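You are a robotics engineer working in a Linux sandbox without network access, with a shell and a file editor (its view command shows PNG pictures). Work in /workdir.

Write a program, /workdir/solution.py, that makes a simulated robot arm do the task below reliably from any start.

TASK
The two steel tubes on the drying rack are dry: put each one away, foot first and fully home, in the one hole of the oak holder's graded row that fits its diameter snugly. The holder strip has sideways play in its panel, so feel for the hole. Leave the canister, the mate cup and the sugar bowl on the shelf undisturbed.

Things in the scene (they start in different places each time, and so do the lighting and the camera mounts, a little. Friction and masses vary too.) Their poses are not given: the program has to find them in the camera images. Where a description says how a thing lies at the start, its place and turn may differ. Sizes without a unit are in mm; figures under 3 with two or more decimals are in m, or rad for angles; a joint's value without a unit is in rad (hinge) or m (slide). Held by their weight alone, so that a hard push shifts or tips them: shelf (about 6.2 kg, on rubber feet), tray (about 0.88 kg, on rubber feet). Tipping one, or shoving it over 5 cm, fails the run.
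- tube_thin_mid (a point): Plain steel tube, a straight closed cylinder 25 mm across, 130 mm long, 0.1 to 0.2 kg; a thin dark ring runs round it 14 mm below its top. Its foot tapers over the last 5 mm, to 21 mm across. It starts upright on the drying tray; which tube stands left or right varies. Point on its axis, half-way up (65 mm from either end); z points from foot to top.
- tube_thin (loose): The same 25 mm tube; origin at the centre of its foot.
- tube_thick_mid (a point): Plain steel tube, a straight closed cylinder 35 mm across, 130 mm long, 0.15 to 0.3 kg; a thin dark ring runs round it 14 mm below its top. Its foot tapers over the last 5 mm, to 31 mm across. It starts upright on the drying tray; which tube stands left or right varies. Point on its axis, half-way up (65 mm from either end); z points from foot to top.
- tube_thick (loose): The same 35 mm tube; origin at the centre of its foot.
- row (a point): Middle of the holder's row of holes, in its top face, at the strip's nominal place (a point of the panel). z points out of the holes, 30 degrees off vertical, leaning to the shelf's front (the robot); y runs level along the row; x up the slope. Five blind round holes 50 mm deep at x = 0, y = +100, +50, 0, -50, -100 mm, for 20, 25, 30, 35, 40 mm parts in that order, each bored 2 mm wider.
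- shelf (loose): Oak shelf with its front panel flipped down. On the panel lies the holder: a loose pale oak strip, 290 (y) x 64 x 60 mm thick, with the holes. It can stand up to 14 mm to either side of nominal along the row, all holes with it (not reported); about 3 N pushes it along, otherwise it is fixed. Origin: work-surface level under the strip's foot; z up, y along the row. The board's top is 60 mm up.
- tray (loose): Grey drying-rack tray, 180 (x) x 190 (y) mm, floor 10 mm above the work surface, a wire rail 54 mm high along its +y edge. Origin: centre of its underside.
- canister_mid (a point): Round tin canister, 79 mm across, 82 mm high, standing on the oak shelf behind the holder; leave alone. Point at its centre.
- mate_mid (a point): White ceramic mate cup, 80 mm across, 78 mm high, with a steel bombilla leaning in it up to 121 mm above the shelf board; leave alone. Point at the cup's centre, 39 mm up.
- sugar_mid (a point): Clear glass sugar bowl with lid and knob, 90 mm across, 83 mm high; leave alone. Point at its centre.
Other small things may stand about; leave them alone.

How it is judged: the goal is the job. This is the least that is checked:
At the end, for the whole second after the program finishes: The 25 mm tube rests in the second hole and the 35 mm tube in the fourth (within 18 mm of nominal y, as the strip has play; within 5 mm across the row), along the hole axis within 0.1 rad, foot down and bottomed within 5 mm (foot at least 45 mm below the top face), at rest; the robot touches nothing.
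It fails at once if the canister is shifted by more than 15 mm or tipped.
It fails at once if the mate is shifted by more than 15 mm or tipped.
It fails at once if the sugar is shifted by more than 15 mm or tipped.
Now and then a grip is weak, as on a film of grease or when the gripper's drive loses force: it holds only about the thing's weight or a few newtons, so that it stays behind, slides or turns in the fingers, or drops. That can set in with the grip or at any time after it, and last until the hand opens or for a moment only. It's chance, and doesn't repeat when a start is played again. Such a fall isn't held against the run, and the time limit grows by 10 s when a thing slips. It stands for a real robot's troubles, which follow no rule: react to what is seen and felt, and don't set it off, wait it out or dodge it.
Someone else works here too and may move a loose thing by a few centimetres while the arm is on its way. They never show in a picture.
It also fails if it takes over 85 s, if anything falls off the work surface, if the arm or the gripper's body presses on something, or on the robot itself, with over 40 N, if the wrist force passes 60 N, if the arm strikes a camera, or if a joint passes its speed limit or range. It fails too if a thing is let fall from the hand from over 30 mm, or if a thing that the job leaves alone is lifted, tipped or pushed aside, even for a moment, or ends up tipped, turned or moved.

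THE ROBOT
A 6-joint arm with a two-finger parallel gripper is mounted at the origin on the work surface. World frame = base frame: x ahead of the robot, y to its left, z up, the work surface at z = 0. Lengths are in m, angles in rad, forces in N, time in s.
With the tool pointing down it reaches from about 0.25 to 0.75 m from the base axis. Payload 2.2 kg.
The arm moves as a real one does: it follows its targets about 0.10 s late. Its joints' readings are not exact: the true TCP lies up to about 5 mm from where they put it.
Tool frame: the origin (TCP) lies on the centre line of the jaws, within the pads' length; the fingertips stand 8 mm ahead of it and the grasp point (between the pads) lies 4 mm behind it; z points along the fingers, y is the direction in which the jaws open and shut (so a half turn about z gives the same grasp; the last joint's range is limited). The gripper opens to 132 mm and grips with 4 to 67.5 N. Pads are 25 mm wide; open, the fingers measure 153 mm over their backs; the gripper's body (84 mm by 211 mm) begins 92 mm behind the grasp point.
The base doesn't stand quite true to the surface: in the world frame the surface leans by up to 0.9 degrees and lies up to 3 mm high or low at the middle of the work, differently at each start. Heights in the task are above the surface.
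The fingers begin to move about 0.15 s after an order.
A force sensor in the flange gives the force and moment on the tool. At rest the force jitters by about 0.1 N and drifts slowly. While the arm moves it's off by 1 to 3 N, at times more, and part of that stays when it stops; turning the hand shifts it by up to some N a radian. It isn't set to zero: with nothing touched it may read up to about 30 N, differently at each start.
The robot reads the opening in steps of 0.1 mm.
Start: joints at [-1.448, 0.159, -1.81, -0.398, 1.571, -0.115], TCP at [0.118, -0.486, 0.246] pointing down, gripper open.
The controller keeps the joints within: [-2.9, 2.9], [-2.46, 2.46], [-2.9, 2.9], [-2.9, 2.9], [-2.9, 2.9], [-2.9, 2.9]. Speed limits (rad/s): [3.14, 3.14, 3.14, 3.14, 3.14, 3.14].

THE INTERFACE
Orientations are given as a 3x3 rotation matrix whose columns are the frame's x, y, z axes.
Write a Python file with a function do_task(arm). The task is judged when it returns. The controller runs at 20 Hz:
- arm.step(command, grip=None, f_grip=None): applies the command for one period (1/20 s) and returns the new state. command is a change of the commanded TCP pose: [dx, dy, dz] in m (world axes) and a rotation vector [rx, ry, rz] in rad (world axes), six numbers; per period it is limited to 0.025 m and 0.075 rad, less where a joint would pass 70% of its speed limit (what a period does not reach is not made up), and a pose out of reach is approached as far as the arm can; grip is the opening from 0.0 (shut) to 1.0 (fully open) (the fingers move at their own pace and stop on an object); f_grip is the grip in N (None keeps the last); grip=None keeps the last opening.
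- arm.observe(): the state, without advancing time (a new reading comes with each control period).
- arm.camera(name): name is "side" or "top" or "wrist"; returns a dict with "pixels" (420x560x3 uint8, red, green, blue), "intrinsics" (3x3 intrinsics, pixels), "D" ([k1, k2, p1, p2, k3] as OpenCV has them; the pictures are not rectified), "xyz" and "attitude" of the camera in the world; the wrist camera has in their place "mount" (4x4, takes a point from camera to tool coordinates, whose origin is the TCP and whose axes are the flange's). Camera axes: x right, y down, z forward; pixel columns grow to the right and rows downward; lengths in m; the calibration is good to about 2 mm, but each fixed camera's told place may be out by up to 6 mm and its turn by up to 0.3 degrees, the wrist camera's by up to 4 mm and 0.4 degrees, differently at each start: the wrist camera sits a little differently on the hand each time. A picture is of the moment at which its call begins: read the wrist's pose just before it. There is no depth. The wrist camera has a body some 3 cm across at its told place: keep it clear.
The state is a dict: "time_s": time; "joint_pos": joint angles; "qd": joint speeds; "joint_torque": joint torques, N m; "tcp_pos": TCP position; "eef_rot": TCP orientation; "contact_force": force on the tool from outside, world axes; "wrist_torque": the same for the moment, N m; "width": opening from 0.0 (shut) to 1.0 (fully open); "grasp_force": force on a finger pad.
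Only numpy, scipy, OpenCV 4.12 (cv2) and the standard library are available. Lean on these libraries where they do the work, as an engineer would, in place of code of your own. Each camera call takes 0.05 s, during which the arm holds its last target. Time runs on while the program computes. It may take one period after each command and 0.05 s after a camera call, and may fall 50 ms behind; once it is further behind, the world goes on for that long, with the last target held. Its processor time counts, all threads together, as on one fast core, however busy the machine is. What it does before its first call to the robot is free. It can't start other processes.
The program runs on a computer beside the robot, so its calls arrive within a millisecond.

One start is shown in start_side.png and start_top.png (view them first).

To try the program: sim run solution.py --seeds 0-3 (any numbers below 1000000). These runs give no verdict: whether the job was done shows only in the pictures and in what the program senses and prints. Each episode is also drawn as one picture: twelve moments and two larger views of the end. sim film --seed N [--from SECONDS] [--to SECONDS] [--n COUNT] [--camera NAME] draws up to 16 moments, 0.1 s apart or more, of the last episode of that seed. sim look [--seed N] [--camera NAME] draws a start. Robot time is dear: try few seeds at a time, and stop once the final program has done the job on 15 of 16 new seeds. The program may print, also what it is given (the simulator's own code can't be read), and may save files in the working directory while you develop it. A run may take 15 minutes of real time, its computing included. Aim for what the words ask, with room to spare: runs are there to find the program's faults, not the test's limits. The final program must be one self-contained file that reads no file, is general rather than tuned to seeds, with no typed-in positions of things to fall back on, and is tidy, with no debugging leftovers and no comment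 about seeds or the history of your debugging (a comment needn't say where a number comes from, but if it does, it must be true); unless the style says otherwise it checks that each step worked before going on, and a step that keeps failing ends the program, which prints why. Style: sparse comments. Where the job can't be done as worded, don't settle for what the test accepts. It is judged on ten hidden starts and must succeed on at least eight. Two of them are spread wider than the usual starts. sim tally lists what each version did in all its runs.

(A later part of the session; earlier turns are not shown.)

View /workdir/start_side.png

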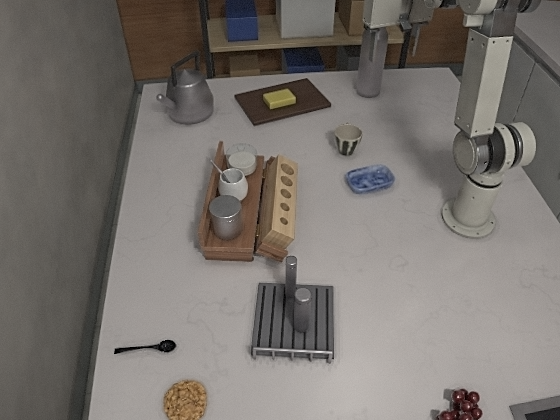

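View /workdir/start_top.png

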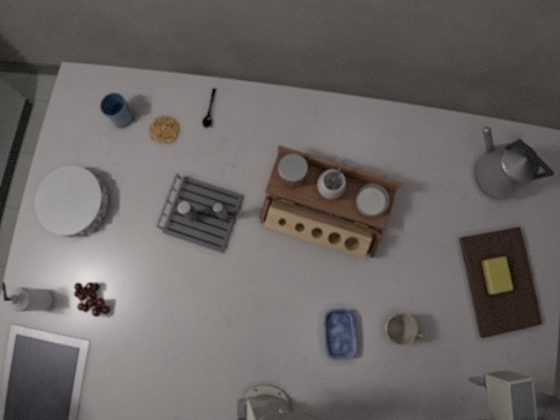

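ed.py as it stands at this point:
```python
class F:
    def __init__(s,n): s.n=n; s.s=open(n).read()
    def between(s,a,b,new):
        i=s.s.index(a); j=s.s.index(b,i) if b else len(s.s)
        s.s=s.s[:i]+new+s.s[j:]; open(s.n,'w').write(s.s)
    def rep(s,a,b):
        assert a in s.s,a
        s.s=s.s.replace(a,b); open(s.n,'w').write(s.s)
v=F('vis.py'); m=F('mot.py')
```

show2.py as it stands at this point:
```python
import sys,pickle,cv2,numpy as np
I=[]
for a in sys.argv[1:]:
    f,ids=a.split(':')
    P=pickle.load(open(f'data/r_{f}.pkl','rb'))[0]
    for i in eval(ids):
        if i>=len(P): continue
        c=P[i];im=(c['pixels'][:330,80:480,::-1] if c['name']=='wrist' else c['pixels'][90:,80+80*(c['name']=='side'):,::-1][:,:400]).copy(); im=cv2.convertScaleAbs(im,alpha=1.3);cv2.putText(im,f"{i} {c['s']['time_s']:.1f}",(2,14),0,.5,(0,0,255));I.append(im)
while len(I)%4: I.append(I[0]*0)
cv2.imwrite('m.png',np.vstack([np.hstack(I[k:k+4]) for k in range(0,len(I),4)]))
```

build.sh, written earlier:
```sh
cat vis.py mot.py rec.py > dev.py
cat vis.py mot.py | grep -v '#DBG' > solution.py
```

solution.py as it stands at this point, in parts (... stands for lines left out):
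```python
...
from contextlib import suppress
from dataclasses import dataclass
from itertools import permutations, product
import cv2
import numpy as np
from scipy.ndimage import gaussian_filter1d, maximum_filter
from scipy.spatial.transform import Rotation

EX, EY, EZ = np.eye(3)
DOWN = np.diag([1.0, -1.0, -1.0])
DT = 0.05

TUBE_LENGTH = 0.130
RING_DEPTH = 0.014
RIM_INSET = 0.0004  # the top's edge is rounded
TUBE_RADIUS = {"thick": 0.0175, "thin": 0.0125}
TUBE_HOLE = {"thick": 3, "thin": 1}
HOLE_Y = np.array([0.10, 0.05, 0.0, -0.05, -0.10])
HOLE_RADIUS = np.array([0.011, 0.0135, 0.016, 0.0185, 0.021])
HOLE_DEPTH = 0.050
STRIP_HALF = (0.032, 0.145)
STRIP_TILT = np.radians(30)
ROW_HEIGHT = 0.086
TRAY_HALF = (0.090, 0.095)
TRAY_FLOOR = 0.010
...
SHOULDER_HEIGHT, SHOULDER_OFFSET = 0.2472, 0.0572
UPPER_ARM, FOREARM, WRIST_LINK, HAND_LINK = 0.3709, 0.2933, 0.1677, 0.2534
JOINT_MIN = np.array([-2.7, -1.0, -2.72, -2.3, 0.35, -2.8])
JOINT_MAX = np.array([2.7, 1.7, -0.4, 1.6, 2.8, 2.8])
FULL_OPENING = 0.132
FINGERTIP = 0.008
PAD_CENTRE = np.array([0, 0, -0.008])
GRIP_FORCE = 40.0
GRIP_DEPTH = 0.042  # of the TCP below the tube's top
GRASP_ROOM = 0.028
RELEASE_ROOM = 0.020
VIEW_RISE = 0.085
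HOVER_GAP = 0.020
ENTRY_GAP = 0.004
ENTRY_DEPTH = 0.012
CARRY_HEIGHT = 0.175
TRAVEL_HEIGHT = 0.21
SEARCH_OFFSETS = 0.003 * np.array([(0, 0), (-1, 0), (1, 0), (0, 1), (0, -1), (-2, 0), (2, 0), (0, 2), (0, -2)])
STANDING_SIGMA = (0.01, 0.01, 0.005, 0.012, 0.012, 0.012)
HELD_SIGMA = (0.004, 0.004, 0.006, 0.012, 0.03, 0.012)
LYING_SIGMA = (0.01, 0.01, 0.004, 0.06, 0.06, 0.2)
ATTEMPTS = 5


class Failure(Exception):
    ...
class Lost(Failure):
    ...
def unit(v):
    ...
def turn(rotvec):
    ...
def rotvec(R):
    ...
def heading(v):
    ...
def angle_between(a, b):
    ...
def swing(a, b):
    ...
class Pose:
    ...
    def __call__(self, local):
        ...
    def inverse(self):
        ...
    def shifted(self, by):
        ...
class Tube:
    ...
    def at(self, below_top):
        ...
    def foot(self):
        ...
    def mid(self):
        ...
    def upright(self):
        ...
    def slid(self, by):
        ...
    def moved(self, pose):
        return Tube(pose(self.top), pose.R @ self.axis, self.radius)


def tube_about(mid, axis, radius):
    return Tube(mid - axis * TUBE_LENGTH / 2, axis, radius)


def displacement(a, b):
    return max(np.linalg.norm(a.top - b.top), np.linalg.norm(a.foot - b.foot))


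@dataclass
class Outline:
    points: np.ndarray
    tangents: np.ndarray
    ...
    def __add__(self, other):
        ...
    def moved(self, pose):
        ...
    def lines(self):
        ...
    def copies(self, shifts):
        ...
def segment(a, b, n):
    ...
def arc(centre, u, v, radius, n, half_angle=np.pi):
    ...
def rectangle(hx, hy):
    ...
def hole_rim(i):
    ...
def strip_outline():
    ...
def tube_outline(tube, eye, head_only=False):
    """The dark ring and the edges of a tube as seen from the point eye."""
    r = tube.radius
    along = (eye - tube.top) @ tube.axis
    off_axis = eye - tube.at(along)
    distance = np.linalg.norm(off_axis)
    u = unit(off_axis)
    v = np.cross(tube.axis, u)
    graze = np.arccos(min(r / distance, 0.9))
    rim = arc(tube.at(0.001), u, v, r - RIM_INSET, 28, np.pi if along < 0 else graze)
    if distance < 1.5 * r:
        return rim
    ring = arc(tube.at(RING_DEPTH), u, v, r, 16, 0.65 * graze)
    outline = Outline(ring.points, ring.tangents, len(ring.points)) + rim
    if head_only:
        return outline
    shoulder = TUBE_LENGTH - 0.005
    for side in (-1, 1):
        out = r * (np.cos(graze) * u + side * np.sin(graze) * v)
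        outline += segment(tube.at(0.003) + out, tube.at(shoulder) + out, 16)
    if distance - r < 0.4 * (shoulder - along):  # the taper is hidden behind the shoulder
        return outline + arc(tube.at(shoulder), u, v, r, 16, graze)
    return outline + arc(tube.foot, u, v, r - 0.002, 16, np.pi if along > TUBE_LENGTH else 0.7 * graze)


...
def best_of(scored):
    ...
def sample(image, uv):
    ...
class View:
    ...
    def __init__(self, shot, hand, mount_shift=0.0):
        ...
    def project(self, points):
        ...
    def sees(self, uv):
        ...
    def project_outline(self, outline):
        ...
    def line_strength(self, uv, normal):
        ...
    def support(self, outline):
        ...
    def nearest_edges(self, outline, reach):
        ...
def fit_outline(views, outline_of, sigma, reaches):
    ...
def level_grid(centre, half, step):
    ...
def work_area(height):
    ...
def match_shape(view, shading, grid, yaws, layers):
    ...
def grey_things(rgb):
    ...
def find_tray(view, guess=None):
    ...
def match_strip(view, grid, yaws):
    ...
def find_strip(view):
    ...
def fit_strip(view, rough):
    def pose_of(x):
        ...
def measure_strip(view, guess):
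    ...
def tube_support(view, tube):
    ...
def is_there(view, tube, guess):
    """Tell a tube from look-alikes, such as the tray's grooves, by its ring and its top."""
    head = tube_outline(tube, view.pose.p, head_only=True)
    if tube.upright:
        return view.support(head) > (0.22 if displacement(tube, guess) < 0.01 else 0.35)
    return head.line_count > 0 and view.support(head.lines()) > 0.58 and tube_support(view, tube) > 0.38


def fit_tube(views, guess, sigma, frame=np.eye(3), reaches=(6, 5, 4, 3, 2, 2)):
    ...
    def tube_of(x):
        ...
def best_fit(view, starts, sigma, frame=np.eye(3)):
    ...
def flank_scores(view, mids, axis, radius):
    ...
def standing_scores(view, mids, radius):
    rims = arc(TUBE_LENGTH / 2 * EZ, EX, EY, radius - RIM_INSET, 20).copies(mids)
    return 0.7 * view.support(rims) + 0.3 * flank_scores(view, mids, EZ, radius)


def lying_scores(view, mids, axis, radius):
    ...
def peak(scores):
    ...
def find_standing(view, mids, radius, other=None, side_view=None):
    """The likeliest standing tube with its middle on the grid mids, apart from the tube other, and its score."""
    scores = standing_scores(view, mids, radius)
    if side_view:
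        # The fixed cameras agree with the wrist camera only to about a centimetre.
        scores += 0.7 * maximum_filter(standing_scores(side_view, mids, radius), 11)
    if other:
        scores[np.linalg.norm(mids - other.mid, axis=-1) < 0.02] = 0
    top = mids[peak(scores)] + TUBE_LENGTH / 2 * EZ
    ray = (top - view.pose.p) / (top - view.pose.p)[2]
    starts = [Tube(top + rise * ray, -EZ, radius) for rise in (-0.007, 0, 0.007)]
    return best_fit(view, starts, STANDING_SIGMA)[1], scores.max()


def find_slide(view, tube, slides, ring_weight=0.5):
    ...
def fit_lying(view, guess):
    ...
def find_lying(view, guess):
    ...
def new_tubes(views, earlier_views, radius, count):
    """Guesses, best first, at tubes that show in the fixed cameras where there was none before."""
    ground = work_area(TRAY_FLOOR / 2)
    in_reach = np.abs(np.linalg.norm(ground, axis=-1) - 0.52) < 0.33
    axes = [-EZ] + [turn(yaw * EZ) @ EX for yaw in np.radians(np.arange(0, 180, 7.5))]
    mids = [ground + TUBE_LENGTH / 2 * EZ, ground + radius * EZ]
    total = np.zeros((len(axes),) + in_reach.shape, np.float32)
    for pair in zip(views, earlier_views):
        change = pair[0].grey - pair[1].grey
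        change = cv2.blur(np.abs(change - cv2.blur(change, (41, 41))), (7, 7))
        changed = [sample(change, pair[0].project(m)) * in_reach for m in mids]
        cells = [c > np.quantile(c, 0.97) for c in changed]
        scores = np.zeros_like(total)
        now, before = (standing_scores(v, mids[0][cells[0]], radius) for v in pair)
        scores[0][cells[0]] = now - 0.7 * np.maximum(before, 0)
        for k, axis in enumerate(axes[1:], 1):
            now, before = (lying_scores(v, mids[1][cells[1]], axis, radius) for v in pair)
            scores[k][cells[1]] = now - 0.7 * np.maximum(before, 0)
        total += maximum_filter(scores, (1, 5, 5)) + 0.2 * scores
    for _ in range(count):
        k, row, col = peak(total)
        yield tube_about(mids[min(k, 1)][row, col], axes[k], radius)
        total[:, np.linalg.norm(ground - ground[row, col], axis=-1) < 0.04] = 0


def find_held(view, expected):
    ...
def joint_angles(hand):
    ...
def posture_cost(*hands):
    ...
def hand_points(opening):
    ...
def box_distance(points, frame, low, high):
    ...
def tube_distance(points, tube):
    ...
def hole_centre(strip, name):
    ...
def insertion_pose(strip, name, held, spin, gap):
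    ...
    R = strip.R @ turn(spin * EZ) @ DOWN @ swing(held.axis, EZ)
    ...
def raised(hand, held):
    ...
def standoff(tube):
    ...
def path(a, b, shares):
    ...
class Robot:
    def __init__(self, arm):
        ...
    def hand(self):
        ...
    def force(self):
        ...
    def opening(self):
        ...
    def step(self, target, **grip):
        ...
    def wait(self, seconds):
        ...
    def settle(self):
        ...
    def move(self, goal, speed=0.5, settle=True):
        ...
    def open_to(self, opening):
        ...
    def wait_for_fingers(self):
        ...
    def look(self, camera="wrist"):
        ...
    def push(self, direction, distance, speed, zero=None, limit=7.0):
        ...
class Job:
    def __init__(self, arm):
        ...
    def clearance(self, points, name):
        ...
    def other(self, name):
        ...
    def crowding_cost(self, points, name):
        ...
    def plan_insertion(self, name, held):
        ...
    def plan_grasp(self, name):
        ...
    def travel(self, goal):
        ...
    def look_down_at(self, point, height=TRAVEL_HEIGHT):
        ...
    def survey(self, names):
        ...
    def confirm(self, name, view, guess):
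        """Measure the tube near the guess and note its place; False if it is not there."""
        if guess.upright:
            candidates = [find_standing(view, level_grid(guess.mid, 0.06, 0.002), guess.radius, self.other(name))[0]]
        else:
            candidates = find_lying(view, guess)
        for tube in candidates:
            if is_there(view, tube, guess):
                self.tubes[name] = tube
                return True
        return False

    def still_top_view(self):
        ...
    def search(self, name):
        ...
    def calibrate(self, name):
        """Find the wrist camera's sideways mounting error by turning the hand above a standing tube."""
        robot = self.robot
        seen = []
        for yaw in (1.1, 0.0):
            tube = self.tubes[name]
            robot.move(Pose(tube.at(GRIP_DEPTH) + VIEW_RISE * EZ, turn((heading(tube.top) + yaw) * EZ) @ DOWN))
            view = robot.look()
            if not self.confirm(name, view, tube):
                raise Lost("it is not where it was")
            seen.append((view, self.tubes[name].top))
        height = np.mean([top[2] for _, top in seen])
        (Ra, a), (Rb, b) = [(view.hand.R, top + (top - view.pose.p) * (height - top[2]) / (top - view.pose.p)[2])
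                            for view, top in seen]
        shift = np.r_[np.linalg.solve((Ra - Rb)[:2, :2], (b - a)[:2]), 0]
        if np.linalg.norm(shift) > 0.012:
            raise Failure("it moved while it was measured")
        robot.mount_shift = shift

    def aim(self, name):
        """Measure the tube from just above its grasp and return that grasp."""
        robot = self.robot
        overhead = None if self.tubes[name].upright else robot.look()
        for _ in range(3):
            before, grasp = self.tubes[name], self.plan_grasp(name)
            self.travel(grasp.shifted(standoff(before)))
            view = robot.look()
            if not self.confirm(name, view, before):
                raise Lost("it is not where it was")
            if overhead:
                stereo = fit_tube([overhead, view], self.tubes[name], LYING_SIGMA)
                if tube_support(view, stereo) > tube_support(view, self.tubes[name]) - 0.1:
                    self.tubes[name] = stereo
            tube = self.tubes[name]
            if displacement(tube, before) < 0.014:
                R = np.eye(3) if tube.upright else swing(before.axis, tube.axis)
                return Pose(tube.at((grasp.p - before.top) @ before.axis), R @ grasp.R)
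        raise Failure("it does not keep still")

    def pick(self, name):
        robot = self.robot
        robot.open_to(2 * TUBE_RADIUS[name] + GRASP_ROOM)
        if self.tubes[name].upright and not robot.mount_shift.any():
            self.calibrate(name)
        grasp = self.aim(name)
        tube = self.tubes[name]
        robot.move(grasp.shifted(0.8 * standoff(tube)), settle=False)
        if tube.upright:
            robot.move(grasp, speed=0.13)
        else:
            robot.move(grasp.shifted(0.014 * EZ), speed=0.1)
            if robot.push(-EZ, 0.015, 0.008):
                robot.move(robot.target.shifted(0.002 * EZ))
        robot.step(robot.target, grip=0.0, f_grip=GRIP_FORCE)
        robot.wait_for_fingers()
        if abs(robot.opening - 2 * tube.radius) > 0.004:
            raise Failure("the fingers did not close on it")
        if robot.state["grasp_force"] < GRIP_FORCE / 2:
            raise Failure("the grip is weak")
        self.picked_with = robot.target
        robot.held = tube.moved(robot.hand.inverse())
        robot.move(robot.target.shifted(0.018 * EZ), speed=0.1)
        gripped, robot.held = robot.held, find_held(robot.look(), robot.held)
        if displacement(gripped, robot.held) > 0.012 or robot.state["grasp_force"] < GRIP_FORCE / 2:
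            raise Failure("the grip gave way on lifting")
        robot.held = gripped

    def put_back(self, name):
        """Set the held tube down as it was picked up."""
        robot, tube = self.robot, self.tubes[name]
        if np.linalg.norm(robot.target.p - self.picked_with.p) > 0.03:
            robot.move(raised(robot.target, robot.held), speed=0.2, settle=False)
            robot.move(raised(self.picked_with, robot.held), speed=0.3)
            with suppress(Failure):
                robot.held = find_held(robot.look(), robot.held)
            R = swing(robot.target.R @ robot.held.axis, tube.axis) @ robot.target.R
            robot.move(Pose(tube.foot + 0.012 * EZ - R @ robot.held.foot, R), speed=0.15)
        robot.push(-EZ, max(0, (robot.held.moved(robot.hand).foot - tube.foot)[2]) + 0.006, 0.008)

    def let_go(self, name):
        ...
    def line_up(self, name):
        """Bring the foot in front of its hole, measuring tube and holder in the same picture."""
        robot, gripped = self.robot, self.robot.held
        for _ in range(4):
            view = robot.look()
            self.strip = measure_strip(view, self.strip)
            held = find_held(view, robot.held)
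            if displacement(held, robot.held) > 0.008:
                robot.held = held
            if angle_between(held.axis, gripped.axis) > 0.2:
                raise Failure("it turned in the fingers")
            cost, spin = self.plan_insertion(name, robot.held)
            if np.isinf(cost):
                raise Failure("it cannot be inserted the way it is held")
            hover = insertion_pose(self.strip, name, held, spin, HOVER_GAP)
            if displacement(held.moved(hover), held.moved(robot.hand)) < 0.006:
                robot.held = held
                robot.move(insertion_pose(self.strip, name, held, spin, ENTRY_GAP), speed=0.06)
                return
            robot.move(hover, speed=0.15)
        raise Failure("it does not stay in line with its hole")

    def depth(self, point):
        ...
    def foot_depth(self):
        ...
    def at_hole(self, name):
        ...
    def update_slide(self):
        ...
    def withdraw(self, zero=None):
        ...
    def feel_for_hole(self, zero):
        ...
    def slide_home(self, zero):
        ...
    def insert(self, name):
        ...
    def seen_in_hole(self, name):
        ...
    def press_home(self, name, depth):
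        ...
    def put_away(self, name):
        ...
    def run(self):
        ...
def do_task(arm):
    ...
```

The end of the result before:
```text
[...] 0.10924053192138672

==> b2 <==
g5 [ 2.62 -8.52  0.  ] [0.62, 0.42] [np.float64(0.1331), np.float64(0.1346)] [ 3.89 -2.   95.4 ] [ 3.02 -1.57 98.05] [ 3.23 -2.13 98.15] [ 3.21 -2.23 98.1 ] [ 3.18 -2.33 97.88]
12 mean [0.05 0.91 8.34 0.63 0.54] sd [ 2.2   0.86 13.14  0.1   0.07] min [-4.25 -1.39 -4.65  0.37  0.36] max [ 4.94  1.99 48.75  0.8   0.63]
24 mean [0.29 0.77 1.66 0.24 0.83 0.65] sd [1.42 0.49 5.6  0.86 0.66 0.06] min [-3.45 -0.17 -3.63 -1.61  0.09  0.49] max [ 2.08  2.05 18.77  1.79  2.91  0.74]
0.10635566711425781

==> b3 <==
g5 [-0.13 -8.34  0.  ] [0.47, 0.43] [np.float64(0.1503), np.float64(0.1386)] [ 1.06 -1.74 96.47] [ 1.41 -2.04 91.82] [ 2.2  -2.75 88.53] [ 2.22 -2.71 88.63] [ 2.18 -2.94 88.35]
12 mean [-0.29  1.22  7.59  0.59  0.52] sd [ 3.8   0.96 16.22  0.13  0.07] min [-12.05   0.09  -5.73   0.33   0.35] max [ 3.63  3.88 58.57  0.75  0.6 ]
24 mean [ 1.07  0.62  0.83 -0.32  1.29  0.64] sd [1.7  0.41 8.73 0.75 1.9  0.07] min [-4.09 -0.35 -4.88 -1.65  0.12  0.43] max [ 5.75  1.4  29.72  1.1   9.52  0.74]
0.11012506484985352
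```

```bash
cd /workdir; sed -i "s/^for A in.*/        print(f,n,np.round(S[-1][:3],1),np.round(H[-2][:3],1),np.round(H[-1][:3],1),round(H[-1][4],1))/" bench.py; (python3 bench.py old >b0 & python3 bench.py dev 0 >b1 & python3 bench.py dev 0.0002 >b2 & python3 bench.py dev 0.0004 >b3; wait) 2>&1 | tail; tail -n 15 b0 b1 b2 b3
```

```text
==> b0 <==
85223 thick [ 1.   1.6 -2.6] [-0.9  1.6  1. ] [0.3 1.2 0.5] 0.3
85223 thin [0.8 2.4 4. ] [0.3 1.9 4.1] [0.8 1.9 4.1] 0.2
94037 thin [-0.6  1.1  3.3] [0.7 0.9 1.3] [1.3 0.7 1.3] 0.6
65835 thick [ 2.8  1.2 -3.2] [ 0.9  1.2 -1.4] [ 0.4  1.4 -1.1] 0.5
65835 thin [ 3.   0.8 -1.2] [ 1.2  0.7 -1.1] [ 1.3  0.8 -0.7] 0.7
81363 thick [0.5 0.8 2.7] [-0.9  1.4  3.2] [-0.2  1.4  2.9] 0.2
81363 thin [1.7 0.5 1.2] [-0.   1.1  1.5] [0.8 1.1 1.3] 0.3
24868 thick [0.7 0.4 6.5] [0.2 1.  2.6] [1.1 0.9 2.9] 0.2
24868 thin [0.7 0.4 5.3] [0.  0.9 2.6] [1.1 0.8 2.4] 0.4
e3 thick [-9.   0.1 55.2] [-2.   1.3 22. ] [-3.9  2.1 26.4] 3.9
e4 thick [ 2.7  1.5 -1.7] [0.7 0.9 1.3] [1.3 0.4 0.6] 0.4
e2 thick [-0.9  0.7  2.5] [-1.3  0.5  3.3] [-0.6  0.4  3.1] 0.8
g5 [ 1.19 -9.87  0.  ] [0.49, 0.34] [np.float64(0.1414), np.float64(0.1404)] [ 2.83 -3.03 92.08] [  0.95  -2.98 100.48] [ 1.59 -2.98 99.75] [  1.32  -2.61 102.  ] [ 3.05 -2.94 91.66]
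0.09978008270263672

==> b1 <==
85223 thick [ 0.5  2.  -4.6] [-1.7  1.9  0.5] [-0.7  1.4  0. ] 0.4
85223 thin [-0.5  0.8  9.5] [0.4 0.1 1.6] [1.1 0.  0.9] 0.2
94037 thin [-1.   1.4  8.7] [0.9 0.8 1. ] [1.2 0.6 2. ] 0.9
65835 thick [4.2 0.9 4.5] [ 1.1  0.9 -0.1] [0.6 1.1 0.1] 1.2
65835 thin [1.  0.9 1. ] [0.8 0.7 0.5] [1.  0.8 0.5] 0.2
81363 thick [-0.1  0.4  3.7] [-0.9  1.3  3.2] [-0.3  1.2  2.9] 0.2
81363 thin [0.6 0.3 6.2] [0.  0.9 1.3] [0.8 0.7 1.8] 0.4
24868 thick [-1.4  0.6 12.5] [0.2 1.  2.7] [1.  0.7 3. ] 0.6
24868 thin [-1.1  1.1 14. ] [-0.6  0.9  5.4] [0.7 0.6 4.1] 0.7
e3 thick [-12.1   0.3  58.6] [-2.8  1.1 27.6] [-4.4  0.8 30.3] 4.7
e4 thick [1.3 2.2 1.1] [0.8 0.8 0.9] [1.1 0.5 1.3] 0.1
e2 thick [-1.4  1.2  9.8] [-1.5  0.6  4.2] [-0.8  0.4  4.1] 0.4
g5 [ 3.36 -9.06  0.  ] [0.61, 0.36] [np.float64(0.1303), np.float64(0.1336)] [ 4.16 -2.24 98.19] [  3.39  -2.06 100.01] [  3.34  -2.34 100.48] [  3.42  -2.69 100.77] [  3.33  -2.44 100.61]
0.10668420791625977

==> b2 <==
85223 thick [-2.   2.2  8.5] [-1.8  1.5 -0.4] [-0.8  1.1 -0.8] 1.1
85223 thin [-0.4  0.9  7.3] [0.5 0.1 0.1] [1.  0.1 0.3] 0.3
94037 thin [-0.9  1.3  8.2] [0.8 0.9 0.6] [1.5 0.6 0.6] 0.9
65835 thick [4.3 1.1 2.6] [ 1.   1.2 -1.8] [ 0.5  1.4 -1.5] 1.3
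65835 thin [1.3 0.9 0.3] [ 1.   0.7 -0.5] [ 1.2  0.8 -0.4] 0.3
81363 thick [0.2 0.5 3. ] [-0.7  1.3  2.1] [-0.7  1.2  5.1] 0.1
81363 thin [0.6 0.3 6. ] [0.2 0.9 0.5] [0.9 0.7 1. ] 0.4
24868 thick [-0.5  0.5  7.9] [0.3 0.9 1.6] [1.1 0.7 1.9] 0.5
24868 thin [-1.3  0.9 14.2] [0.3 0.8 1.7] [1.3 0.5 1.5] 1.0
e3 thick [ 1.8  2.4 42. ] [ 1.2  1.  51.4] [-1.4  1.  10.3] 1.3
e4 thick [1.  2.3 2.7] [ 1.   0.7 -0.3] [ 1.4  0.5 -0.1] 0.6
e2 thick [-1.5  1.1  9.7] [-1.2  0.5  2.6] [-1.1  0.6  7.6] 1.1
g5 [ 3.01 -8.77  0.  ] [0.62, 0.4] [np.float64(0.1317), np.float64(0.1339)] [ 4.12 -2.12 96.75] [ 3.23 -1.78 98.99] [ 3.43 -2.3  99.2 ] [ 3.37 -2.45 99.4 ] [ 3.31 -2.41 99.24]
0.13462591171264648

==> b3 <==
85223 thick [-2.2  2.   8.3] [-3.4  2.   6.2] [-0.9  0.9 -1.9] 1.0
85223 thin [-0.1  0.7  7. ] [ 1.1 -0.1 -0.7] [ 1.5 -0.2 -0.4] 0.3
94037 thin [-0.   1.5  2.2] [ 1.3  0.7 -1.3] [ 2.1  0.4 -2.3] 0.7
65835 thick [1.5 1.5 2.9] [ 1.3  1.1 -3.6] [ 0.6  1.4 -2.6] 0.6
65835 thin [ 4.9  1.4 -4.7] [ 1.7  0.6 -2.7] [ 1.5  0.7 -1.5] 1.3
81363 thick [0.6 0.4 0.3] [-0.8  1.2  2. ] [-0.1  1.2  1.6] 0.2
81363 thin [0.3 0.5 9.4] [-0.2  0.9  2.6] [0.8 0.8 1.7] 0.7
24868 thick [-0.2  0.5  6.5] [0.6 1.  0.5] [1.3 0.7 1.2] 0.5
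24868 thin [-0.9  0.8 12.7] [0.5 0.7 0.5] [1.6 0.5 0.3] 1.1
e3 thick [-4.2 -1.4 48.8] [-1.6  1.3 18.8] [-2.6  1.  18.7] 2.4
e4 thick [ 2.3  1.8 -2.2] [ 1.1  0.7 -1.1] [ 1.6  0.2 -1.6] 0.6
e2 thick [-1.4  1.1  8.7] [-1.2  0.5  2.7] [-0.6  0.2  2.8] 0.4
g5 [ 2.62 -8.52  0.  ] [0.62, 0.42] [np.float64(0.1331), np.float64(0.1346)] [ 3.89 -2.   95.4 ] [ 3.02 -1.57 98.05] [ 3.23 -2.13 98.15] [ 3.21 -2.23 98.1 ] [ 3.18 -2.33 97.88]
0.10899233818054199
```

```bash
cd /workdir; python3 - <<'E'
from ed import *
v.rep("r - RIM_INSET, 28","r, 28")
v.rep("radius - RIM_INSET, 20","radius - 0.0004, 20")
v.rep("RIM_INSET = 0.0004  # the top's edge is rounded\n","")
v.rep("(-0.007, 0, 0.007)","(-0.005, 0, 0.005)")
v.rep("(0.01, 0.01, 0.005, 0.012, 0.012, 0.012)","(0.01, 0.01, 0.0015, 0.012, 0.012, 0.012)")
v.rep('''def displacement(a, b):
    return max(np.linalg.norm(a.top - b.top), np.linalg.norm(a.foot - b.foot))
''','''def displacement(a, b, level=False):
    return np.linalg.norm(np.array([a.top - b.top, a.foot - b.foot])[:, :2 if level else 3], axis=1).max()
''')
v.rep("displacement(tube, guess) < 0.01 else","displacement(tube, guess, level=True) < 0.015 else")
v.rep('''        k, row, col = peak(total)
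''','''        if total.max() < 0.85:
            return
        k, row, col = peak(total)
''')
m.rep("displacement(tube, before) < 0.014","displacement(tube, before, level=True) < 0.014")
m.rep('''            candidates = [find_standing(view, level_grid(guess.mid, 0.06, 0.002), guess.radius, self.other(name))[0]]''','''            on_tray = np.all(np.abs(self.tray.inverse()(guess.foot)[:2]) < np.add(TRAY_HALF, 0.01))
            mids = level_grid(np.r_[guess.mid[:2], on_tray * TRAY_FLOOR + TUBE_LENGTH / 2], 0.06, 0.002)
            candidates = [find_standing(view, mids, guess.radius, self.other(name))[0]]''')
m.rep('''                self.tubes[name] = tube
                return True''','''                self.tubes[name] = Tube(tube.top, -EZ, tube.radius) if tube.upright else tube
                return True''')
m.rep("np.linalg.norm(shift) > 0.012","np.linalg.norm(shift) > 0.014")
m.between("        robot.held = tube.moved(robot.hand.inverse())","    def put_back",'''        robot.held = tube.moved(robot.hand.inverse())
        before = self.ring_pixel()
        robot.move(robot.target.shifted(0.018 * EZ), speed=0.1)
        if np.linalg.norm(self.ring_pixel() - before) > 6 or robot.state["grasp_force"] < GRIP_FORCE / 2:
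            raise Failure("the grip gave way on lifting")

    def ring_pixel(self):
        """Measure the held tube and return where its ring shows in the wrist picture."""
        view = self.robot.look()
        self.robot.held = find_held(view, self.robot.held)
        return view.project(view.hand(self.robot.held.at(RING_DEPTH)))

''')
m.rep("held.moved(robot.hand)) < 0.006","held.moved(robot.hand)) < 0.01")
E
sh build.sh; python3 bench.py dev; python3 show2.py 'e3:range(6,14)'; sim run dev.py --seeds 505,311
```

View /workdir/m.png

```text
85223 thick [ 0.   1.9 -2.8] [-2.   1.8  0.9] [-0.7  1.4 -0.1] 0.4
85223 thin [0.3 0.8 4.3] [-0.7  0.5  6.4] [ 1.  -0.   0.8] 0.4
94037 thin [-0.4  1.5  4.1] [0.8 0.8 1.2] [1.3 0.5 1.4] 0.7
65835 thick [4.8 0.6 2.4] [ 1.1  0.8 -0.1] [0.5 1.1 0.5] 1.1
65835 thin [0.3 0.9 3.7] [ 1.1  0.7 -0.5] [ 1.2  0.8 -0.3] 0.3
81363 thick [0.2 0.2 2.3] [-1.4  1.2  5.4] [-0.6  1.2  4. ] 0.1
81363 thin [0.7 0.3 5.1] [0.1 0.9 1.2] [0.3 0.8 3.7] 0.5
24868 thick [-1.   0.6 10.7] [0.2 0.9 2.5] [0.3 0.7 6.8] 0.7
24868 thin [-0.3  0.9 10.4] [0.1 0.8 2.4] [0.9 0.6 3.2] 0.8
e3 thick [-12.9   0.1  60.3] [-3.3  0.9 31. ] [-4.8  0.9 33.1] 5.0
e4 thick [1.  2.2 2.6] [0.8 0.7 0.7] [1.2 0.5 0.9] 0.4
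e2 thick [-1.1  1.1  7.4] [-1.4  0.6  3.9] [-0.7  0.3  3.5] 0.5
g5 [ 2.68 -9.    0.  ] [0.58, 0.33] [np.float64(0.1341), np.float64(0.1351)] [ 3.41 -2.16 98.19] [ 2.81 -1.98 99.98] [  2.99  -2.46 100.04] [  2.94  -2.62 100.12] [  2.8   -2.52 100.31]
0.1218709945678711
seed 505: ran (52.78 s, 1.62 s of it while the program computed)
  peaks (forces smoothed over 0.04 s; joint_speed as a share of its limit): {'wrist_N': 12.8, 'joint_speed': 0.43}
  printed:
    tray [0.568 0.312 0.01 ] 0.73
    tray [0.572 0.296 0.01 ] 0.65
    survey [(2.06, [array([0.6052, 0.3604]), array([0.6043, 0.274 ])]), (2.06, [array([0.6052, 0.3604]), array([0.6043, 0.274 ])])]
    tube [0.6116 0.3647 0.1353] [-0.0063 -0.0001 -1.    ] 0.51 head 0.52
    tube [0.6065 0.3591 0.1352] [ 0.0068 -0.0134 -0.9999] 0.58 head 0.53
    shift [ 0.0018 -0.007   0.    ]
    plan [0.   0.04 0.   0.   0.  ] 8.9583
    tube [0.6022 0.3642 0.1352] [ 0.0212 -0.0001 -0.9998] 0.46 head 0.36
    closed 0.0342 39.9 12.3083
    held [ 0.0012 -0.0025 -0.035 ] [ 0.0017 -0.0006  0.095 ] [0.65 0.52]
    held [ 0.0009 -0.0021 -0.0344] [ 0.0019 -0.0004  0.0956] [0.66 0.52]
    strip [ 0.5349 -0.152   0.0835] 0.55
    held [ 0.0043 -0.0028 -0.0438] [ 0.006  -0.0021  0.0862] [0.59 0.55]
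    strip [ 0.5357 -0.1509  0.0827] 0.71
    held [ 0.0044 -0.0028 -0.0438] [ 0.0036 -0.002   0.0862] [0.59 0.5 ]
    entry False 0.0109 [-0.     0.    -0.016] 23.8417
    slide 0.0 0.57
    depth True 0.0488 27.0917
    strip [ 0.5357 -0.1515  0.0832] 0.7
    in hole 0.005 0.64
    The thick tube is home: the bottom of its hole was felt.
    plan [0.29 0.04 0.   0.   0.  ] 29.2417
    tube [0.6023 0.2808 0.1393] [-0.0025 -0.0112 -0.9999] 0.5 head 0.51
    closed 0.0241 39.8 34.8417
    held [-0.0013 -0.0018 -0.0383] [-0.0006 -0.0003  0.0917] [0.57 0.46]
    held [-0.0006 -0.0021 -0.0399] [-0.0009 -0.0002  0.0901] [0.63 0.57]
    strip [ 0.5349 -0.1526  0.0852] 0.51
    held [-0.001  -0.0024 -0.0389] [-0.0012 -0.0011  0.0911] [0.72 0.65]
    strip [ 0.5355 -0.152   0.0846] 0.55
    held [-0.0012 -0.0024 -0.0386] [-0.0008 -0.0012  0.0914] [0.65 0.62]
    entry False 0.011 [ 0.    -0.    -0.016] 45.475
    slide 0.0005 0.6
    depth True 0.0525 49.325
    strip [ 0.5357 -0.1524  0.0847] 0.55
    in hole -0.004 0.47
    The thin tube is home: the bottom of its hole was felt.
    data/r_74504.pkl
    weak []
seed 311: ran (53.08 s, 1.77 s of it while the program computed)
  peaks (forces smoothed over 0.04 s; joint_speed as a share of its limit): {'wrist_N': 15.15, 'joint_speed': 0.44}
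  printed:
    tray [0.552 0.384 0.01 ] 0.61
    tray [0.556 0.384 0.01 ] 0.65
    survey [(2.22, [array([0.5318, 0.3384]), array([0.5151, 0.4337])]), (2.22, [array([0.5318, 0.3384]), array([0.5151, 0.4337])])]
    tube [0.5308 0.3397 0.1351] [ 0.0011 -0.0002 -1.    ] 0.53 head 0.67
    tube [0.5314 0.338  0.1346] [ 0.0058 -0.0034 -1.    ] 0.61 head 0.7
    shift [-0.0012 -0.0011  0.    ]
    plan [0.   0.04 0.   0.   0.  ] 8.975
    tube [0.5296 0.3382 0.1345] [ 0.0058 -0.0028 -1.    ] 0.63 head 0.72
    closed 0.0341 40.0 12.275
    held [-0.0003  0.0001 -0.0405] [-0.0001 -0.0002  0.0895] [0.63 0.62]
    held [-0.003  -0.0009 -0.0337] [-0.0018  0.0007  0.0963] [0.63 0.6 ]
    strip [ 0.5698 -0.0587  0.0807] 0.6
    held [-0.0005 -0.0002 -0.0402] [-0.0012  0.0003  0.0898] [0.72 0.71]
    strip [ 0.5698 -0.0577  0.079 ] 0.76
    held [-0.0011  0.0004 -0.0389] [-0.0007  0.0004  0.0911] [0.62 0.62]
    entry False 0.011 [-0.     0.    -0.016] 23.225
    slide 0.0005 0.72
    depth True 0.0513 26.875
    strip [ 0.5696 -0.0579  0.0795] 0.8
    in hole -0.002 0.65
    The thick tube is home: the bottom of its hole was felt.
    plan [0.11 0.04 0.   0.   0.  ] 28.675
    tube [0.5134 0.4346 0.1348] [ 0.0128 -0.0117 -0.9998] 0.51 head 0.6
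    closed 0.024 40.0 34.525
    held [-0.0023 -0.0004 -0.0347] [-0.0012  0.0007  0.0953] [0.63 0.59]
    held [-0.0011 -0.0002 -0.0378] [-0.0009  0.0009  0.0922] [0.64 0.64]
    strip [ 0.5694 -0.0566  0.0866] 0.57
    held [-0.0006 -0.0001 -0.0395] [-0.0012  0.0005  0.0905] [0.75 0.75]
    strip [ 0.5693 -0.0577  0.0826] 0.65
    held [-0.0007  0.     -0.0393] [-0.0007  0.0002  0.0907] [0.66 0.71]
    entry False 0.0111 [-0.     0.    -0.016] 45.5083
    slide 0.001 0.64
    depth True 0.0539 49.6083
    strip [ 0.5694 -0.0578  0.0822] 0.65
    in hole -0.003 0.57
    The thin tube is home: the bottom of its hole was felt.
    data/r_28706.pkl
    weak []
seed 311 drawn, picture: /workdir/pics/film_48_311.png
seed 505 drawn, picture: /workdir/pics/film_48_505.png
2 run
```

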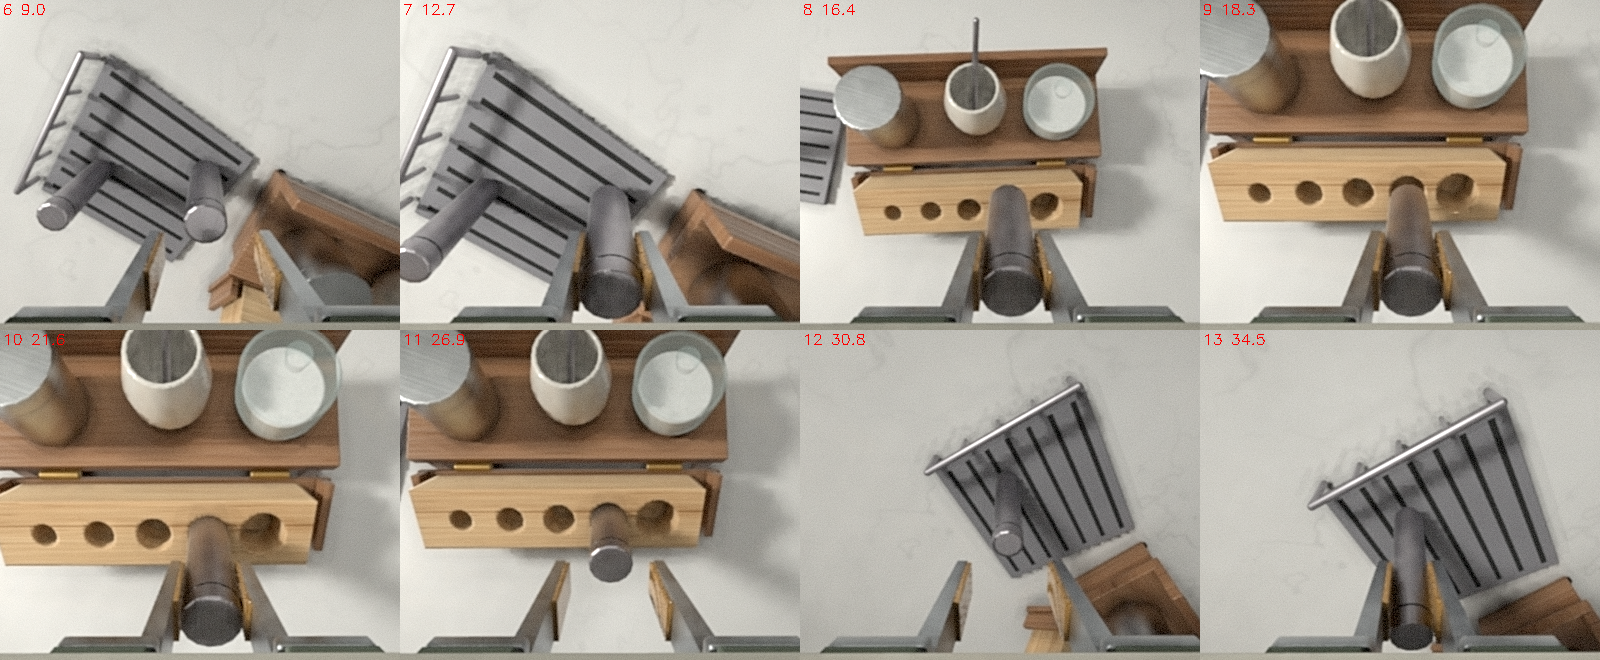

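```bash
cd /workdir; python3 -c "
import pickle
print([(round(s['time_s'],2),round(s['grasp_force'],1)) for s in pickle.load(open('data/r_e3.pkl','rb'))[1] if 11.4<s['time_s']<25 and s['grasp_force']<30])"; md5sum solution.py; awk 'length>120' solution.py; for s in 600-603 604-607; do sim run solution.py --seeds $s | grep -v 'printed:\|drawn'; done
```

```text
[(13.04, 15.4)]
2ae8b302f41e050da328a5cc4dfb18cb  solution.py
seed 600: ran (52.2 s, 1.7 s of it while the program computed)
  peaks (forces smoothed over 0.04 s; joint_speed as a share of its limit): {'wrist_N': 13.95, 'joint_speed': 0.43}
    The thick tube is home: the bottom of its hole was felt.
    The thin tube is home: the bottom of its hole was felt.
seed 601: ran (51.46 s, 1.71 s of it while the program computed)
  peaks (forces smoothed over 0.04 s; joint_speed as a share of its limit): {'wrist_N': 12.45, 'joint_speed': 0.43}
    The thick tube is home: the bottom of its hole was felt.
    The thin tube is home: the bottom of its hole was felt.
seed 602: ran (52.24 s, 1.69 s of it while the program computed)
  peaks (forces smoothed over 0.04 s; joint_speed as a share of its limit): {'wrist_N': 12.1, 'joint_speed': 0.43}
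    The thick tube is home: the bottom of its hole was felt.
    The thin tube is home: the bottom of its hole was felt.
seed 603: ran (51.34 s, 1.64 s of it while the program computed)
  peaks (forces smoothed over 0.04 s; joint_speed as a share of its limit): {'wrist_N': 10.75, 'joint_speed': 0.44}
    The thick tube is home: the bottom of its hole was felt.
    The thin tube is home: the bottom of its hole was felt.
4 run
seed 604: ran (49.7 s, 2.05 s of it while the program computed)
  peaks (forces smoothed over 0.04 s; joint_speed as a share of its limit): {'wrist_N': 12.56, 'joint_speed': 0.44}
    The thick tube is home: the bottom of its hole was felt.
    The thin tube is home: the bottom of its hole was felt.
seed 605: ran (51.23 s, 1.93 s of it while the program computed)
  peaks (forces smoothed over 0.04 s; joint_speed as a share of its limit): {'wrist_N': 16.17, 'joint_speed': 0.45}
    The thick tube is home: the bottom of its hole was felt.
    The thin tube is home: the bottom of its hole was felt.
seed 606: ran (53.33 s, 1.88 s of it while the program computed)
  peaks (forces smoothed over 0.04 s; joint_speed as a share of its limit): {'wrist_N': 15.5, 'joint_speed': 0.44}
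    The thick tube is home: the bottom of its hole was felt.
    The thin tube is home: the bottom of its hole was felt.
seed 607: ran (53.24 s, 2.14 s of it while the program computed)
  peaks (forces smoothed over 0.04 s; joint_speed as a share of its limit): {'wrist_N': 11.1, 'joint_speed': 0.44}
    The thick tube is home: the bottom of its hole was felt.
    The thin tube is home: the bottom of its hole was felt.
4 run
```

```bash
cd /workdir; for s in 608-611 612-615; do sim run solution.py --seeds $s | grep -v 'printed:\|drawn'; done; python3 -c "
import cv2,glob,numpy as np
I=[cv2.resize(cv2.imread(glob.glob(f'pics/film_*_{s}.png')[0])[675:1035,:600],None,fx=.68,fy=.68,interpolation=cv2.INTER_AREA) for s in range(600,616)]
cv2.imwrite('m.png',np.vstack([np.hstack(I[k:k+4]) for k in range(0,16,4)]))"; sim tally | tail -30
```

View /workdir/m.png

```text
seed 608: ran (51.98 s, 1.82 s of it while the program computed)
  peaks (forces smoothed over 0.04 s; joint_speed as a share of its limit): {'wrist_N': 10.98, 'joint_speed': 0.45}
    The thick tube is home: the bottom of its hole was felt.
    The thin tube is home: the bottom of its hole was felt.
seed 609: ran (49.95 s, 1.65 s of it while the program computed)
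  peaks (forces smoothed over 0.04 s; joint_speed as a share of its limit): {'wrist_N': 16.04, 'joint_speed': 0.47}
    The thick tube is home: the bottom of its hole was felt.
    The thin tube is home: the bottom of its hole was felt.
seed 610: ran (49.22 s, 1.67 s of it while the program computed)
  peaks (forces smoothed over 0.04 s; joint_speed as a share of its limit): {'wrist_N': 21.79, 'joint_speed': 0.47}
    The thick tube is home: the bottom of its hole was felt.
    The thin tube is home: the bottom of its hole was felt.
seed 611: ran (53.2 s, 1.7 s of it while the program computed)
  peaks (forces smoothed over 0.04 s; joint_speed as a share of its limit): {'wrist_N': 12.17, 'joint_speed': 0.43}
    The thick tube is home: the bottom of its hole was felt.
    The thin tube is home: the bottom of its hole was felt.
4 run
seed 612: ran (52.43 s, 1.77 s of it while the program computed)
  peaks (forces smoothed over 0.04 s; joint_speed as a share of its limit): {'wrist_N': 14.19, 'joint_speed': 0.43}
    The thick tube is home: the bottom of its hole was felt.
    The thin tube is home: the bottom of its hole was felt.
seed 613: ran (52.75 s, 1.7 s of it while the program computed)
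  peaks (forces smoothed over 0.04 s; joint_speed as a share of its limit): {'wrist_N': 13.94, 'joint_speed': 0.43}
    The thick tube is home: the bottom of its hole was felt.
    The thin tube is home: the bottom of its hole was felt.
seed 614: ran (73.13 s, 2.03 s of it while the program computed)
  peaks (forces smoothed over 0.04 s; joint_speed as a share of its limit): {'wrist_N': 13.16, 'joint_speed': 0.43}
    The thick tube is home: the bottom of its hole was felt.
    Trouble with the thin tube at 38.1 s: the grip gave way on lifting.
    Trouble with the thin tube at 46.4 s: the grip gave way on lifting.
    The thin tube is home: the bottom of its hole was felt.
seed 615: ran (52.33 s, 1.72 s of it while the program computed)
  peaks (forces smoothed over 0.04 s; joint_speed as a share of its limit): {'wrist_N': 11.82, 'joint_speed': 0.43}
    The thick tube is home: the bottom of its hole was felt.
    The thin tube is home: the bottom of its hole was felt.
4 run
versions 1-5: 10 runs
version 6, dev.py: 3 runs, on seeds 2-4; peak wrist force 19 N, highest fall 167 mm, largest shift of a thing to be left alone 0 mm
version 7, dev.py: 6 runs, on seeds 5-10; peak wrist force 18 N, highest fall 0 mm, largest shift of a thing to be left alone 0 mm
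version 8, dev.py: 3 runs, on seeds 5-7; peak wrist force 17 N, highest fall 134 mm, largest shift of a thing to be left alone 0 mm
version 9, dev.py: 2 runs, on seeds 7-8; peak wrist force 0 N, highest fall 0 mm, largest shift of a thing to be left alone 0 mm
version 10, dev.py: 2 runs, on seeds 7-8; peak wrist force 15 N, highest fall 134 mm, largest shift of a thing to be left alone 0 mm
version 11, dev.py: 1 runs, on seeds 8; peak wrist force 10 N, highest fall 25 mm, largest shift of a thing to be left alone 0 mm
version 12, dev.py: 1 runs, on seeds 6; peak wrist force 13 N, highest fall 0 mm, largest shift of a thing to be left alone 0 mm
version 13, solution.py: 8 runs, on seeds 100-107; peak wrist force 20 N, highest fall 0 mm, largest shift of a thing to be left alone 0 mm
version 14, solution.py: 9 runs, on seeds 106,500-507; peak wrist force 18 N, highest fall 0 mm, largest shift of a thing to be left alone 0 mm
version 15, dev2.py: 1 runs, on seeds 505; peak wrist force 6 N, highest fall 0 mm, largest shift of a thing to be left alone 0 mm
version 16, dev.py: 2 runs, on seeds 311,505; peak wrist force 15 N, highest fall 0 mm, largest shift of a thing to be left alone 0 mm
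version 17, solution.py as it stands: 16 runs, on seeds 600-615; peak wrist force 22 N, highest fall 0 mm, largest shift of a thing to be left alone 0 mm
```

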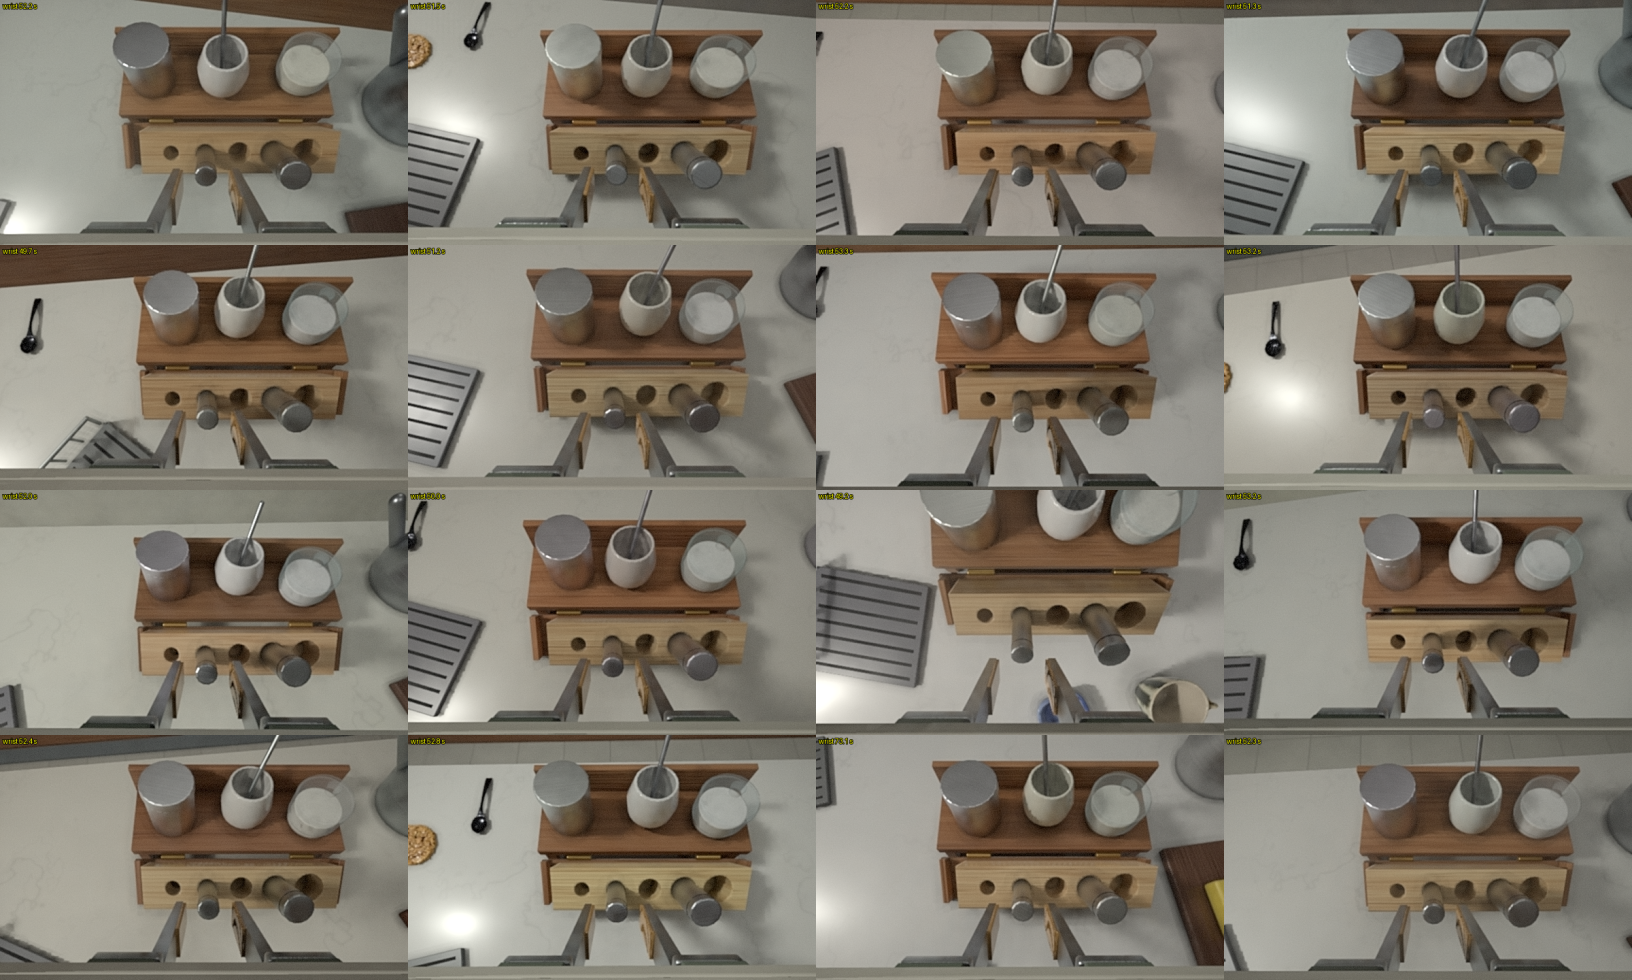

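```bash
cd /workdir; python3 - <<'E'
import subprocess,cv2,numpy as np
I=[]
for a,b in ((36.4,38.0),(44.7,46.3)):
    o=subprocess.run(f'sim film --seed 614 --from {a} --to {b} --n 4 --camera wrist',shell=True,capture_output=True,text=True).stdout
    I.append(cv2.imread(o.split('picture: ')[1].split()[0]))
cv2.imwrite('m.png',np.vstack(I))
E
md5sum solution.py; grep -n "#\|print\|open(" solution.py
```

View /workdir/m.png

```text
2ae8b302f41e050da328a5cc4dfb18cb  solution.py
28:# Link lengths, fitted to the arm's joint and TCP readings.
38:GRIP_DEPTH = 0.042  # of the TCP below the tube's top
62:# ---------------------------------------------------------------- geometry
107:    axis: np.ndarray  # from the top to the foot
144:    line_count: int = 0  # so many leading points lie on a thin dark line, the rest on edges
205:    if distance - r < 0.4 * (shoulder - along):  # the taper is hidden behind the shoulder
210:# ------------------------------------------------------------------ vision
233:            self.rows = int(0.78 * self.rows)  # the gripper's body hides the rest
245:        # Plain numpy: cv2.projectPoints also builds Jacobians, too slow for the searches.
466:        # The fixed cameras agree with the wrist camera only to about a centimetre.
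555:    # The bare rim of a tube seen end-on matches easily, so it counts only when no whole outline does.
565:# ---------------------------------------------------------------- planning
645:# ------------------------------------------------------------------- robot
746:# -------------------------------------------------------------------- task
1049:            # In a weak grip the tube slides back if it misses the hole, or runs ahead into it.
1095:        # The tube leans down the slope in its hole.
1142:                print(f"The {name} tube is home: the bottom of its hole was felt.")
1145:                print(f"Trouble with the {name} tube at {self.robot.state['time_s']:.1f} s: {failure}.")
1161:        print(f"Stopped: {failure}")
```

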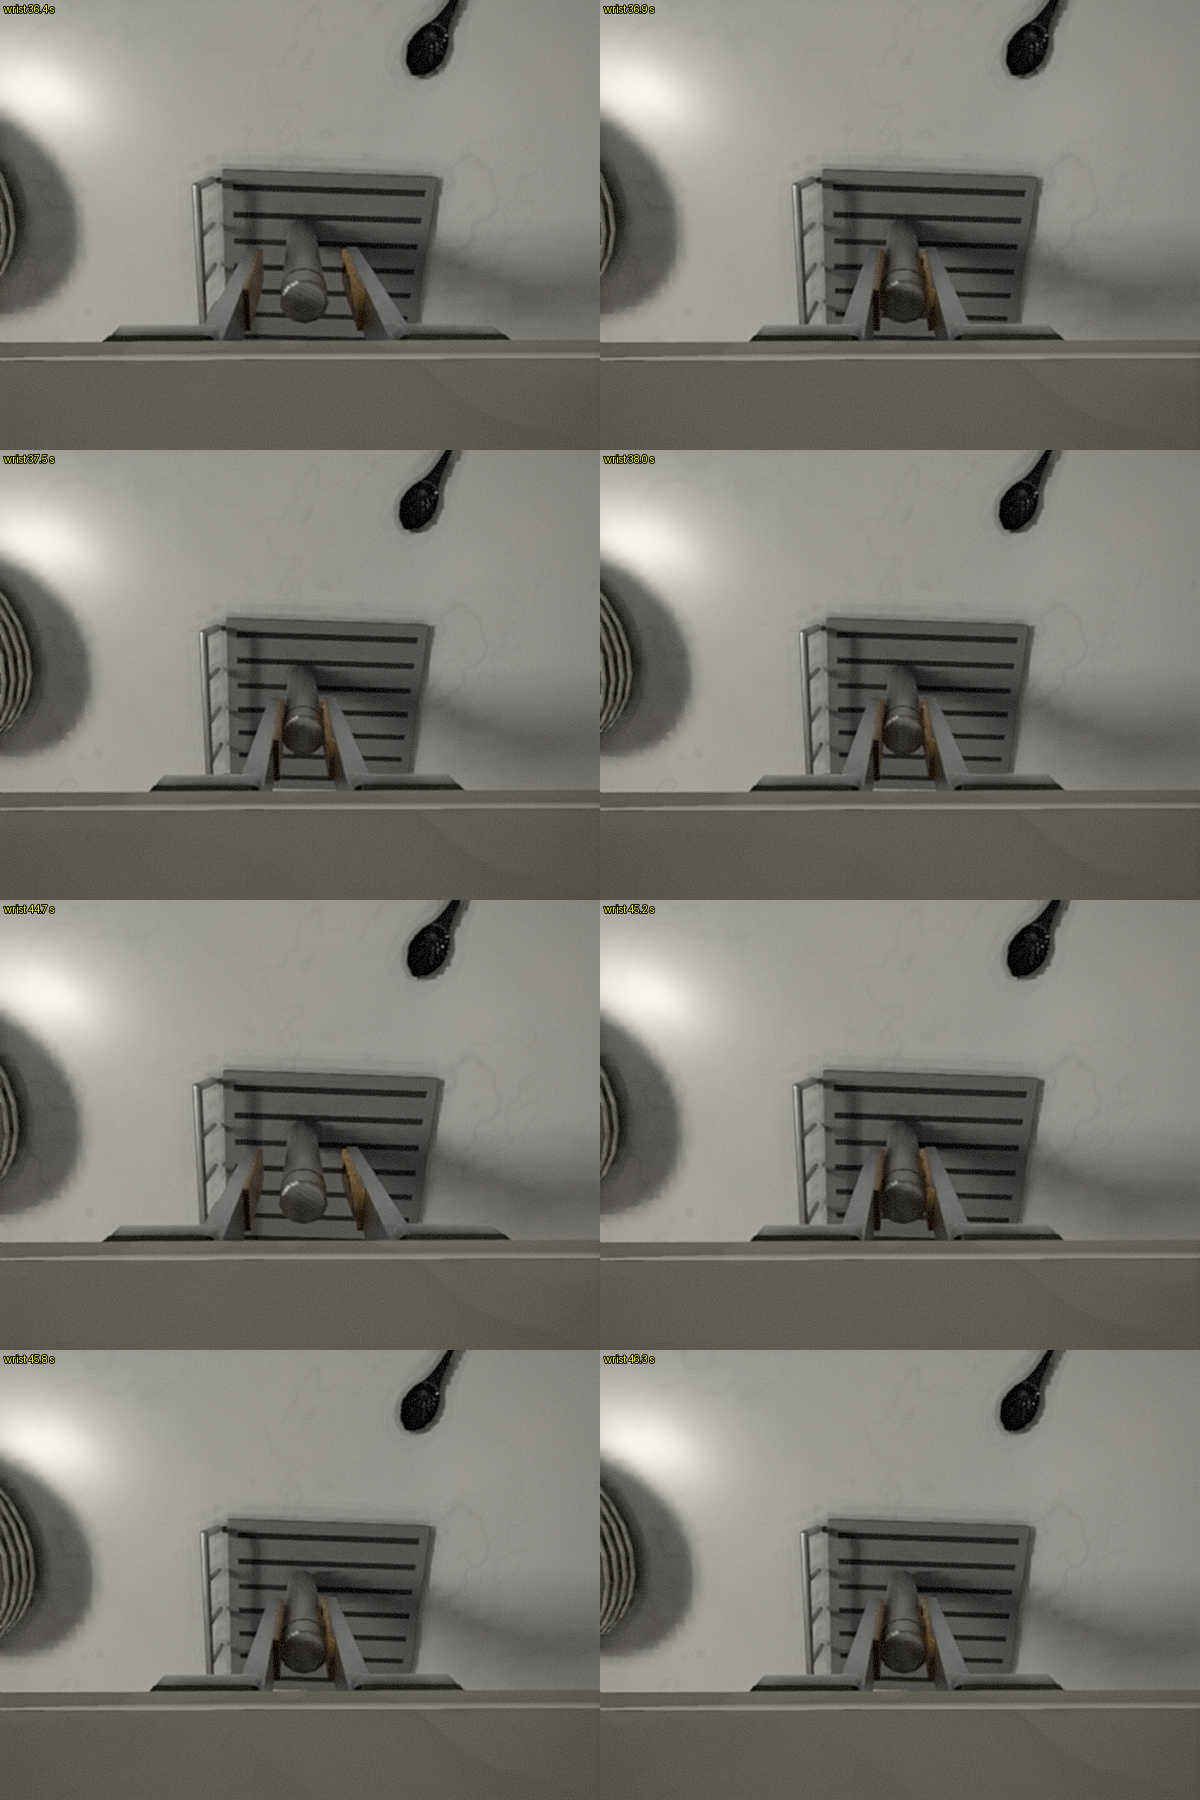

